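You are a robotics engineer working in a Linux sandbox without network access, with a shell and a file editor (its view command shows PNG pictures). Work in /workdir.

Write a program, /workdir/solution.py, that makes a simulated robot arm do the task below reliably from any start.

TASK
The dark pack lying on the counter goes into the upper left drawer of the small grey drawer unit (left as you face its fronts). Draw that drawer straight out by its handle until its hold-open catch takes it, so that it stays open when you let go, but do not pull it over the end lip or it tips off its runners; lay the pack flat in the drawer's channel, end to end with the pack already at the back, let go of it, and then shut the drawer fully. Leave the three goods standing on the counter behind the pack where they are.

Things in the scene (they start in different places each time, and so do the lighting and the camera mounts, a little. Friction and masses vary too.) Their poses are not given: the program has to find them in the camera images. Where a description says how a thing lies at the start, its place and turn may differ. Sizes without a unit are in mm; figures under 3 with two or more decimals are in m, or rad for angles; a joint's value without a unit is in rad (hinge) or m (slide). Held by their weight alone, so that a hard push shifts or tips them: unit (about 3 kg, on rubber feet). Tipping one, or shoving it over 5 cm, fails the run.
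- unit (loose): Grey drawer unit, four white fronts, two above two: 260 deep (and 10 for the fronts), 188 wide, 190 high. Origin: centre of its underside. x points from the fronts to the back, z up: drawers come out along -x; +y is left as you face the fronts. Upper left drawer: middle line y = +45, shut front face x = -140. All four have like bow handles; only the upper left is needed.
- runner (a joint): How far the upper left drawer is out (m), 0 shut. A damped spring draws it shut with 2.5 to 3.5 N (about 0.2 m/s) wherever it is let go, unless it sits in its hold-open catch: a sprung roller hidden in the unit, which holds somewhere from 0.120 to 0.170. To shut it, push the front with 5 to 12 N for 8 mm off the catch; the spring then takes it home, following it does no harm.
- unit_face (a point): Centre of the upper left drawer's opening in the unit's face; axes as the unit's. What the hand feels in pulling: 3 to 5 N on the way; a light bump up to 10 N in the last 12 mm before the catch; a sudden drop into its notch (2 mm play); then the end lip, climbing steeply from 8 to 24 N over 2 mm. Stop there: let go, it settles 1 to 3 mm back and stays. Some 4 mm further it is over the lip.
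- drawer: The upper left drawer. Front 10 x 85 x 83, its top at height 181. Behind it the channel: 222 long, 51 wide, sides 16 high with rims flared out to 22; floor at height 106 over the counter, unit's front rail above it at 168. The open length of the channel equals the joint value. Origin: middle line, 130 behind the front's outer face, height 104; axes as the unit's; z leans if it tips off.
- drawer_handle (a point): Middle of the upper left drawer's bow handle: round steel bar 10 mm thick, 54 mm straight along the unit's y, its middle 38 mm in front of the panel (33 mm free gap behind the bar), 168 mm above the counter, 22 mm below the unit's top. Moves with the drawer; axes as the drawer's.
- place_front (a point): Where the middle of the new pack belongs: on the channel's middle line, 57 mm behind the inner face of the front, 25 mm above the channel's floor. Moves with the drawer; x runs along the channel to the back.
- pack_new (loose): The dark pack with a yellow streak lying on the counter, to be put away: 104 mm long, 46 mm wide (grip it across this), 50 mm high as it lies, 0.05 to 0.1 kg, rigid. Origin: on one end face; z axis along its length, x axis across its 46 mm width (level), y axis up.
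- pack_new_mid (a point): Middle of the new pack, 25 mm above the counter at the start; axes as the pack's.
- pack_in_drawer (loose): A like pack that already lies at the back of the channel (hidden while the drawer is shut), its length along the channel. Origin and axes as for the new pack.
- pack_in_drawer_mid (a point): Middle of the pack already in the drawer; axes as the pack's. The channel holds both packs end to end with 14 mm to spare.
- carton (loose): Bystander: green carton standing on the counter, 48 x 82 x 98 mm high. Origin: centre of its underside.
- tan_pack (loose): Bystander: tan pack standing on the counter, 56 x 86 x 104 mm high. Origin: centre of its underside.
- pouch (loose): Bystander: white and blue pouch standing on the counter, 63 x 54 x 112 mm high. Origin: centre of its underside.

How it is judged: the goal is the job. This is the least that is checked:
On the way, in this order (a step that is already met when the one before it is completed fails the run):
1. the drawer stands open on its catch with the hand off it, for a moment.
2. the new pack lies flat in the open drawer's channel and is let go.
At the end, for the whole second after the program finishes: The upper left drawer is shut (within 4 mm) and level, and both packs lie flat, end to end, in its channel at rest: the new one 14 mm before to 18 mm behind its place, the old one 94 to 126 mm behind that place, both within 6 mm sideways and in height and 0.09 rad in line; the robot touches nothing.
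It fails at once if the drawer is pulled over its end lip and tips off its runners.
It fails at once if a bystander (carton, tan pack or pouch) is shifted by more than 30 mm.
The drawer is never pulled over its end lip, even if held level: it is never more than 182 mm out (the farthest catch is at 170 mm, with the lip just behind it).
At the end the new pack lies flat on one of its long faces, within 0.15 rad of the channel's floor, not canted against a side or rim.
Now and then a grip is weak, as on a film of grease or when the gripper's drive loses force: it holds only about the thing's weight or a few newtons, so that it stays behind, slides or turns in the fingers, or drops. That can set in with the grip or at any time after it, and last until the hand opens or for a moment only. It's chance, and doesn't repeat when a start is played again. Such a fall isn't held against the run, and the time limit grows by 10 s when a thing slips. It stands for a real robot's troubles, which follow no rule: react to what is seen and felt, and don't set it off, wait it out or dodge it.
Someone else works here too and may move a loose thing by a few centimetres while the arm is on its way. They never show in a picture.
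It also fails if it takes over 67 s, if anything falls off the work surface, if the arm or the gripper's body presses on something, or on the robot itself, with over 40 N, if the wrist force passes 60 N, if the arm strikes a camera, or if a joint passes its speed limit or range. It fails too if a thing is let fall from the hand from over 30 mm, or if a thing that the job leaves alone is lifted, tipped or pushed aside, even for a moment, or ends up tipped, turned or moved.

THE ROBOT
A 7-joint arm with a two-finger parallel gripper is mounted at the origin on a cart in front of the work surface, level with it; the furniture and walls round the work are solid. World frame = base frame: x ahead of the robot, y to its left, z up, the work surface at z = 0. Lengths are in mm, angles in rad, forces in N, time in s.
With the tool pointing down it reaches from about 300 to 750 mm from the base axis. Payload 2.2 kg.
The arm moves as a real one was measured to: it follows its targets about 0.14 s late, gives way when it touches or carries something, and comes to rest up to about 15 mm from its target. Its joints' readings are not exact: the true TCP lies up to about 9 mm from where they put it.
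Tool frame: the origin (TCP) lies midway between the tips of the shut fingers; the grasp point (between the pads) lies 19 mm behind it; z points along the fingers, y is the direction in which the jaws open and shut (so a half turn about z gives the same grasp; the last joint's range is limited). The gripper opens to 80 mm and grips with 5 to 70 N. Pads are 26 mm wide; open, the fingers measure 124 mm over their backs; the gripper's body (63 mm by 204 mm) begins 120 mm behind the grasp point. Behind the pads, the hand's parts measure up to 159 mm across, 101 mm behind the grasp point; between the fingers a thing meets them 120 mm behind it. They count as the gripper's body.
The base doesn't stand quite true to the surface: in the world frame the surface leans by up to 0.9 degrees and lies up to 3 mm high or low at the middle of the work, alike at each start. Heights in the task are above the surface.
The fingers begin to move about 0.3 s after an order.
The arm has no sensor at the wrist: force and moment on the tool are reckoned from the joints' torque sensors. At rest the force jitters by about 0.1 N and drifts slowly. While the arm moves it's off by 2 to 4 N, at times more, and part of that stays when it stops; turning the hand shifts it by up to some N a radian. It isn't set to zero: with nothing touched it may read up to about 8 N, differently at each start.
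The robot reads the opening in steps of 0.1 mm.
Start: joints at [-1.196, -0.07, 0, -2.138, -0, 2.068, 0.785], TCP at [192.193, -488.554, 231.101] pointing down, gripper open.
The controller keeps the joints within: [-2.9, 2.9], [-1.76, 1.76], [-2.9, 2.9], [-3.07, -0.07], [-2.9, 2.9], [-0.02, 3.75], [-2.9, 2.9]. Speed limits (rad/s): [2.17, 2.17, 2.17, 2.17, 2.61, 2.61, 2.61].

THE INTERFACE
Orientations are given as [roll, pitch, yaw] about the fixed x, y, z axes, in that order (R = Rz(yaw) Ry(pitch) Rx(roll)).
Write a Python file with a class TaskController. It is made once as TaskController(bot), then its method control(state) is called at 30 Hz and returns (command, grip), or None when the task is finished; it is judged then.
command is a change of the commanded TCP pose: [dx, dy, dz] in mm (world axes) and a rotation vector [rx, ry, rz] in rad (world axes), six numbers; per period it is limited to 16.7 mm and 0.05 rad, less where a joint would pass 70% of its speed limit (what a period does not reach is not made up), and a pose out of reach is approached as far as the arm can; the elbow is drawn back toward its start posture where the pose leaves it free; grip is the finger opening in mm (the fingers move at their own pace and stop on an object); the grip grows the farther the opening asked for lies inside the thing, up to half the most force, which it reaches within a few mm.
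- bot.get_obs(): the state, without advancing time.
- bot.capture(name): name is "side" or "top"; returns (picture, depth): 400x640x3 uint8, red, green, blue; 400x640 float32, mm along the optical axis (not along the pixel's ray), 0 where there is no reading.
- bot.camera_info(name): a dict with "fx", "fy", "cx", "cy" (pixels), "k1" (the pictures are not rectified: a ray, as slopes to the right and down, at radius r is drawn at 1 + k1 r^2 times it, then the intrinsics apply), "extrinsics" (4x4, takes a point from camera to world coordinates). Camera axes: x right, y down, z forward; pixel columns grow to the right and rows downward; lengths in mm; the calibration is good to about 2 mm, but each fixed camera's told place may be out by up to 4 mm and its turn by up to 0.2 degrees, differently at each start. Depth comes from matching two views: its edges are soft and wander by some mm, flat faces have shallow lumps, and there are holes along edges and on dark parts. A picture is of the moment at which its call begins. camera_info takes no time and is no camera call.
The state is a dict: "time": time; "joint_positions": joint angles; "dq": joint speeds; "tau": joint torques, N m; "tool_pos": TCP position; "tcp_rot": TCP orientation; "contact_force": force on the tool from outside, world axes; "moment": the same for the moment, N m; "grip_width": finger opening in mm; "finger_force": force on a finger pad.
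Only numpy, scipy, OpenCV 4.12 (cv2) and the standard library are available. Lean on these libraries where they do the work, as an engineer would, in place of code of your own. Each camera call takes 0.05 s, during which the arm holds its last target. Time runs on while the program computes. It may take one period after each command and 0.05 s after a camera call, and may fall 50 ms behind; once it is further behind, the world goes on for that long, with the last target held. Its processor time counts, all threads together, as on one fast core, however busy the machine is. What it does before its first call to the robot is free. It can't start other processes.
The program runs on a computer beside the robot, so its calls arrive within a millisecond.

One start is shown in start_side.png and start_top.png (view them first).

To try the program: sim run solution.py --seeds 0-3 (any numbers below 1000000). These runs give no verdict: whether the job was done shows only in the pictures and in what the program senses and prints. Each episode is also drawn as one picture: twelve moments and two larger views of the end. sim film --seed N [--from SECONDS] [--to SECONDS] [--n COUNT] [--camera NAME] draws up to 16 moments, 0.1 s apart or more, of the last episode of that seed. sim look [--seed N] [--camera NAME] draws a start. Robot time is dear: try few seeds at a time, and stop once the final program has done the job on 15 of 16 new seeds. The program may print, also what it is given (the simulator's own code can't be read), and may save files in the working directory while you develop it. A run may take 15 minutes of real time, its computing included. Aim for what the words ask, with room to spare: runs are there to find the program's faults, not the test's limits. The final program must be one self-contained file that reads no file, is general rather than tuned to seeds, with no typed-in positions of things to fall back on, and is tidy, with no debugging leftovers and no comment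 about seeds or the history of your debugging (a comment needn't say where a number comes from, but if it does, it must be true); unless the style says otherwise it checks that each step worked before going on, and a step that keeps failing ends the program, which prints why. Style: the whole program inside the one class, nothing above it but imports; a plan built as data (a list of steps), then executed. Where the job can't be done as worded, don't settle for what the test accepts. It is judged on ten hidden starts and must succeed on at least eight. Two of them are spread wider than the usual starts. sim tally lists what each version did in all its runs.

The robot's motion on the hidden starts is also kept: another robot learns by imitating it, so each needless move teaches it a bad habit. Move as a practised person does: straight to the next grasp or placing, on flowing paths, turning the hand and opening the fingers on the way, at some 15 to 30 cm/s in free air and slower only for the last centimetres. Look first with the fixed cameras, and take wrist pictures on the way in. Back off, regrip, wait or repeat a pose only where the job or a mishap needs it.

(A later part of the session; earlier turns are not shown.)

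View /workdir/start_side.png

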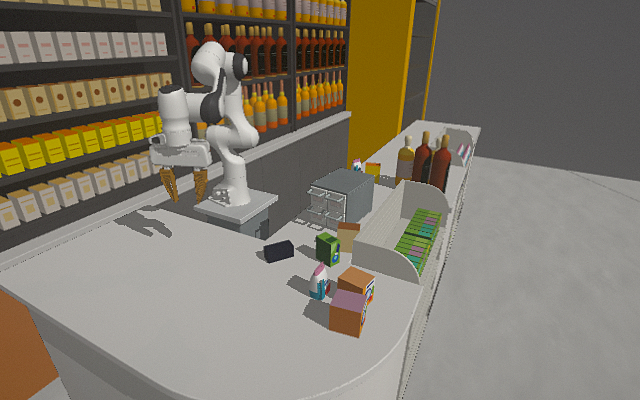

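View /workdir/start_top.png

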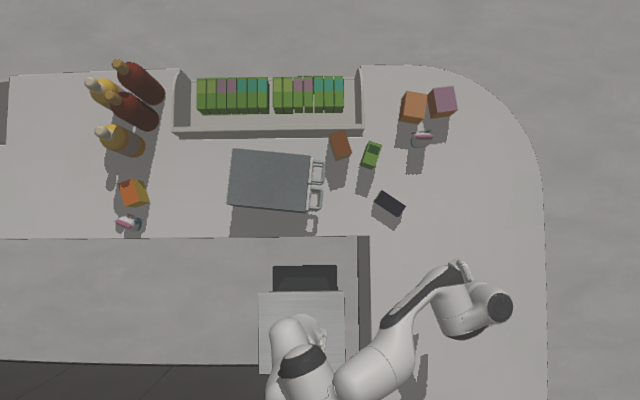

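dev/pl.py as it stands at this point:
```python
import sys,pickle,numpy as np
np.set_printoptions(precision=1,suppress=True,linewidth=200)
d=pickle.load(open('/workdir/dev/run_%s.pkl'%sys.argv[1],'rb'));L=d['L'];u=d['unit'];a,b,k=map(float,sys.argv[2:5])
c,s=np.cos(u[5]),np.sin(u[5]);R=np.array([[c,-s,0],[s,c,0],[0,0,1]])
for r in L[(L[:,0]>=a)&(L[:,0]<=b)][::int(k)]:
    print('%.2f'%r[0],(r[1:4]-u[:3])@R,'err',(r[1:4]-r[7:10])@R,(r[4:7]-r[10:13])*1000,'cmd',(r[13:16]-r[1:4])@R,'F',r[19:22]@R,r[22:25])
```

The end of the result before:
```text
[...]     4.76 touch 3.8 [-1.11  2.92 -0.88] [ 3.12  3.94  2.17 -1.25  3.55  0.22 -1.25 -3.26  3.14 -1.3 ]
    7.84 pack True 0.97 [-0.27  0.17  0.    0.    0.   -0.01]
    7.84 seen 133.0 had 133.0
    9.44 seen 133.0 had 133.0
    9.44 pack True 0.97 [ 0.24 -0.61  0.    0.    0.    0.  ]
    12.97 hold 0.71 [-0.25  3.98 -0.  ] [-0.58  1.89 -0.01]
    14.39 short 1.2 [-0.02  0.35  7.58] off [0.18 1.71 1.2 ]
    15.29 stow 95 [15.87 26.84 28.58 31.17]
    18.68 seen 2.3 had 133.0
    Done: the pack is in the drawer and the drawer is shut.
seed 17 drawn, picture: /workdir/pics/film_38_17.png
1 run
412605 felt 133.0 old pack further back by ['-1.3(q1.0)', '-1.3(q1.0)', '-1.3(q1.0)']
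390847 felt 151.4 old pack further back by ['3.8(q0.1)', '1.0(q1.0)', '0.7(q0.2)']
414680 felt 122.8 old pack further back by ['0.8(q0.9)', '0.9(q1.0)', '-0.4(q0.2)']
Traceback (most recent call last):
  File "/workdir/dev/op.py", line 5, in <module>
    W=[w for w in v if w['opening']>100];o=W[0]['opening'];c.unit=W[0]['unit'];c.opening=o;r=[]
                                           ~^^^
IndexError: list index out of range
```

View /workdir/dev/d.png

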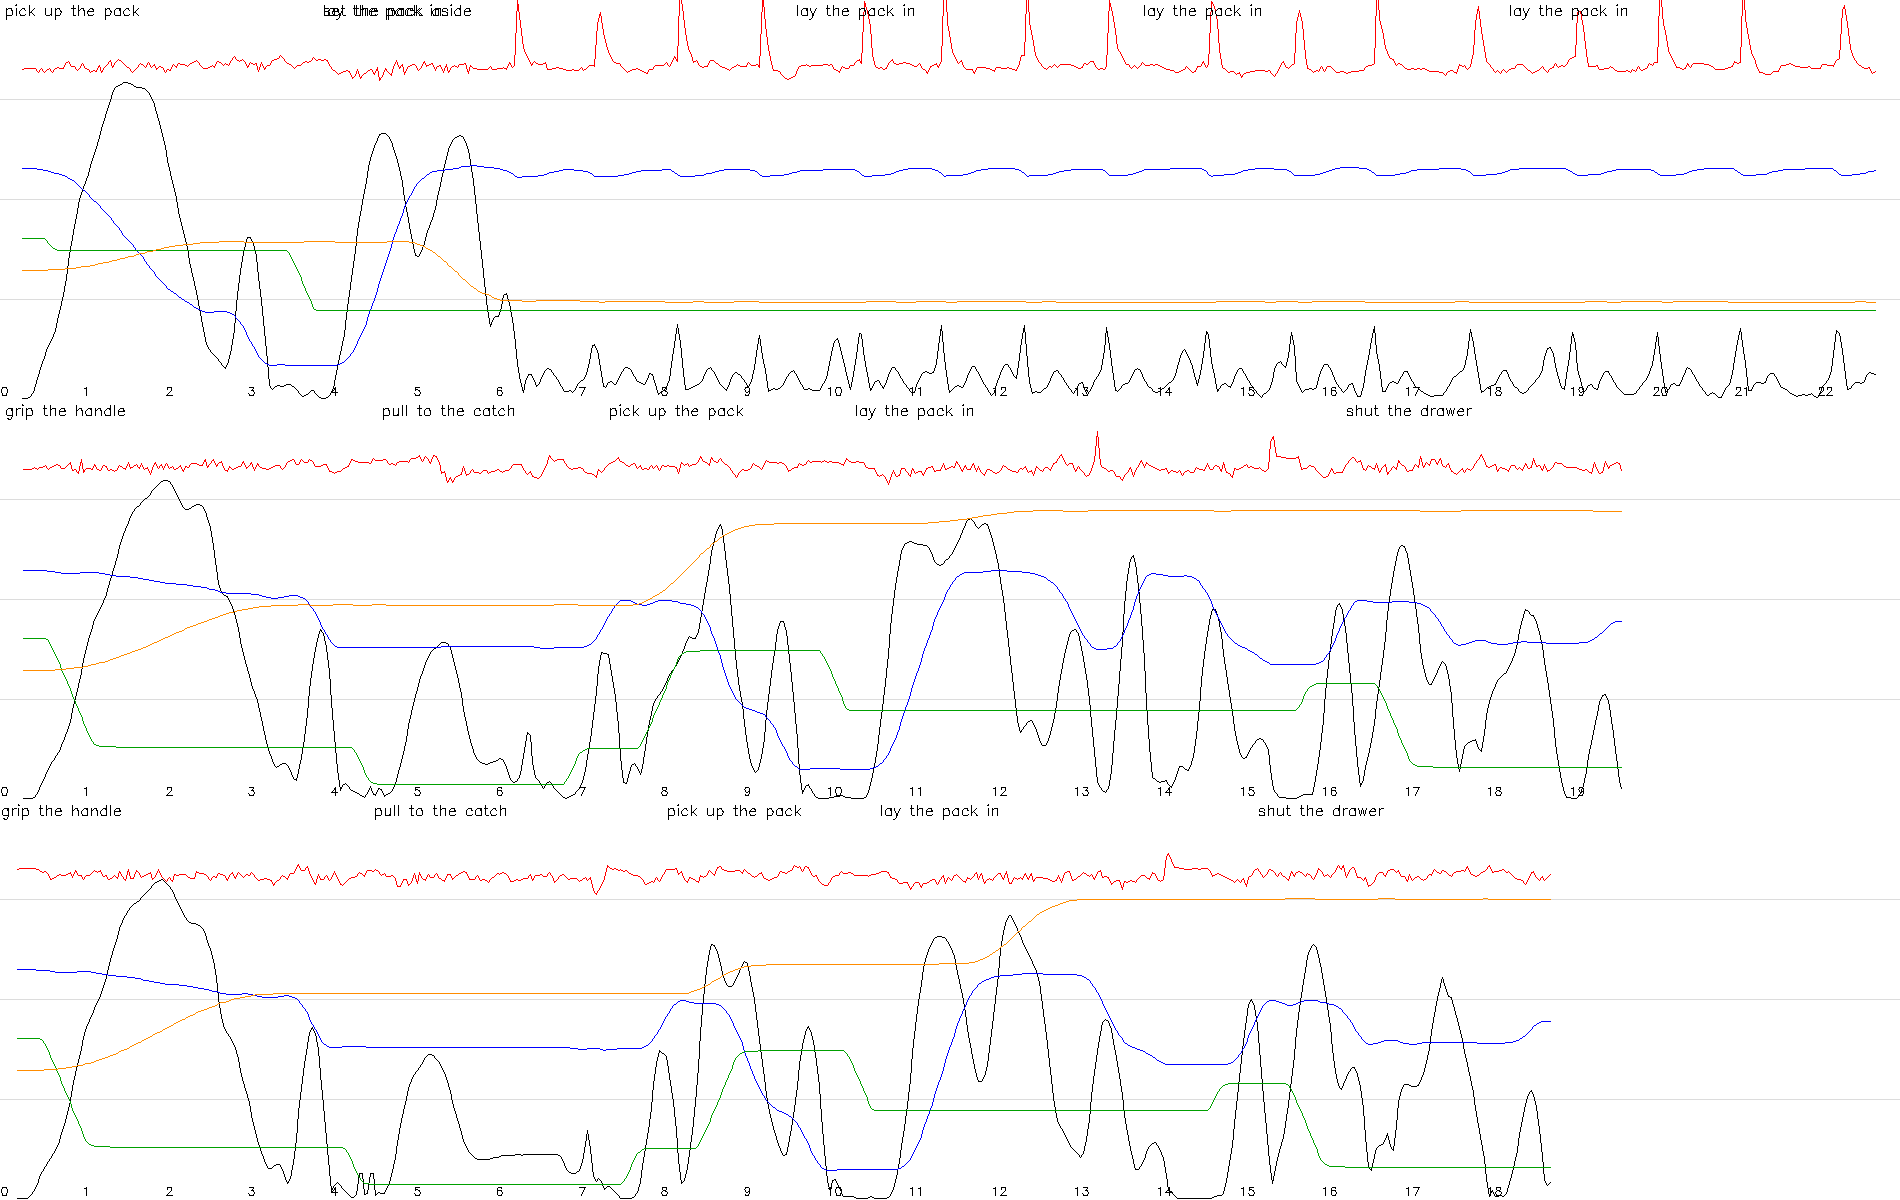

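```bash
cd /workdir/dev; python3 pl.py 414680 12.3 13.35 2; cat > lat.py <<'E'
import sys,pickle,numpy as np
np.set_printoptions(precision=1,suppress=True,linewidth=200)
for k in sys.argv[1:]:
  d=pickle.load(open('/workdir/dev/run_%s.pkl'%k,'rb'));L=d['L'];u=d['unit'];c,s=np.cos(u[5]),np.sin(u[5]);R=np.array([[c,-s,0],[s,c,0],[0,0,1]])
  t0=[t for t,n in d['ev'] if n.startswith('lay')][0];L=L[L[:,0]>t0];L=L[L[:,3].argmax():];i=[np.argmax(L[:,3]<z) for z in(210,184,170,156,150,144,138)]
  print(k,'y',((L[i,1:4]-u[:3])@R)[:,1]-45,'x',((L[i,1:4]-L[i,7:10])@R)[:,0],'t',L[i,0]-L[i[0],0],'yaw',(L[i[4],4:7]-L[i[4],10:13])*1e3)
E
python3 lat.py 414680 387422 390847 412605 400074 417021 415506 415268
```

```text
12.32 [-211.9   42.   227.4] err [ 0.8  1.4 -2.2] [2.  2.5 3.7] cmd [11.3  4.5  3.5] F [ 2.1 -4.8 -0.3] [44.3 35.  30. ]
12.38 [-207.6   43.   227. ] err [-0.6  1.2 -2.2] [1.7 2.  3.3] cmd [13.3  3.9  2.1] F [ 1.  -5.2  0.4] [44.3 35.  30. ]
12.45 [-202.8   43.2  226.2] err [-1.5  0.3 -1.9] [0.8 1.  2.7] cmd [12.3  5.1  2.3] F [ 1.  -3.7 -0.3] [44.3 35.  30. ]
12.52 [-197.7   43.6  225. ] err [-0.8 -0.1 -1.9] [0.9 0.  4.5] cmd [ 7.2  5.5 -1.5] F [ 1.2 -6.7 -1. ] [44.3 35.  30. ]
12.58 [-193.4   44.5  223.5] err [ 0.6  0.1 -2.2] [ 2.2 -0.4  6.1] cmd [ 0.   4.  -6.9] F [ 1.1 -7.1  0.3] [44.3 35.  30. ]
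12.65 [-191.    45.4  221.1] err [ 1.5  0.7 -2.6] [2.6 0.5 6. ] cmd [ -5.1   1.4 -12.1] F [ 1.  -7.9  0.9] [44.3 35.  30. ]
12.72 [-190.2   45.9  217.4] err [ 1.5  1.  -2.5] [0.1 1.1 5.7] cmd [-10.   -0.3 -18.6] F [ 2.3 -5.8  0.1] [44.3 35.  30. ]
12.78 [-191.    46.1  212.3] err [ 0.5  1.2 -1.8] [-4.1  1.2  3.7] cmd [-12.6  -1.5 -25.3] F [ 0.9 -6.   2.2] [44.3 35.  30. ]
12.85 [-193.2   46.5  205.2] err [-1.   1.6 -1.1] [-6.7  0.7 -0.8] cmd [-10.5  -2.5 -30.1] F [ 1.7 -5.6  4.2] [44.3 35.  30. ]
12.92 [-195.8   46.9  196. ] err [-2.6  1.9 -1. ] [-6.6 -0.8 -6.3] cmd [ -5.4  -3.2 -30.7] F [ 0.6 -3.   1.5] [44.3 35.  30. ]
12.98 [-197.4   46.9  185.2] err [-3.5  1.9 -2. ] [ -4.5  -2.8 -10.3] cmd [ -1.   -3.1 -26.6] F [ 0.7 -6.6  1.8] [44.3 35.  30. ]
13.05 [-197.2   46.7  173.9] err [-3.   1.7 -3.6] [ -1.3  -5.  -10.7] cmd [ -0.6  -2.2 -19. ] F [-0.4 -6.1  1.2] [44.3 35.  30. ]
13.12 [-195.7   46.5  163.7] err [-1.2  1.5 -5. ] [ 2.1 -5.7 -6.9] cmd [ -3.6  -1.3 -10.1] F [ 0.1 -4.9 -0.3] [44.3 35.  30. ]
13.18 [-193.8   46.5  155.8] err [ 0.8  1.5 -5.4] [ 4.8 -5.4 -1.5] cmd [-7.7 -0.9 -3.3] F [ 0.6 -6.  -0.8] [44.3 35.  30. ]
13.25 [-192.6   46.6  150.8] err [ 2.   1.6 -4.4] [ 5.9 -5.1  1.8] cmd [-10.4  -1.2  -1.6] F [ 0.7 -6.9  2.7] [44.3 35.  30. ]
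13.32 [-192.7   45.9  149.9] err [-0.2 -0.5  0.1] [-1.5  0.3 -0. ] cmd [-5.2  2.8  8.4] F [ 0.3 -7.   1.6] [44.3 35.  30. ]
414680 y [ 1.3  1.8  1.6  1.5  1.4 -0.3  0.2] x [-0.2 -3.5 -2.2  0.8  0.  -0.8 -0.8] t [0.  0.2 0.3 0.4 0.5 2.4 2.5] yaw [0. 0. 0.]
387422 y [1.4 2.3 2.  1.5 1.4 2.3 2.5] x [ 0.2 -2.8 -2.4 -0.   1.1 -0.4 -0.2] t [0.  0.2 0.2 0.4 0.5 0.7 0.8] yaw [ 1.1 -5.1  3.8]
390847 y [309.8 144.9  73.9  -3.7 428.5 428.5 428.5] x [-0.5  2.2  2.9 -2.5  0.4  0.4  0.4] t [ 0.   0.7  1.   2.3 -1.4 -1.4 -1.4] yaw [ 0.3  0.4 -2. ]
412605 y [-2.9 -0.2  1.2  1.5  0.3  0.6  1.8] x [ 0.3 -2.6 -2.1  0.6  1.3 -1.2 -0.7] t [0.  0.2 0.2 0.3 0.5 0.6 0.7] yaw [ 4.4 -3.1  2.4]
400074 y [-2.  -0.9  1.2  1.7  1.1  0.8  1.3] x [-1.7 -2.8 -1.9  0.  -0.4 -1.5 -1.5] t [0.  0.1 0.2 0.4 0.5 0.6 0.7] yaw [ 4.3 -0.9  1.8]
417021 y [-2.  -1.5  0.1  1.5  1.3 -0.5  0.7] x [-0.1 -2.5 -2.2 -0.1  0.3 -1.4 -1.6] t [0.  0.2 0.2 0.4 0.5 0.6 0.7] yaw [ 5.5 -0.4  1.7]
415506 y [-2.  -0.3  0.5  0.6  0.6  0.9  1.3] x [-1.8 -2.4 -1.4  0.8 -0.3 -1.  -0.2] t [0.  0.1 0.2 0.4 0.5 0.6 0.8] yaw [-2.8  0.8 -0.1]
415268 y [-3.  -1.2  0.2 -0.  -0.2  0.8  0.7] x [-2.4 -3.6 -2.9 -0.9  0.4 -1.1 -1.1] t [0.  0.1 0.2 0.3 0.5 0.6 0.7] yaw [-3.   0.8  0.8]
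```

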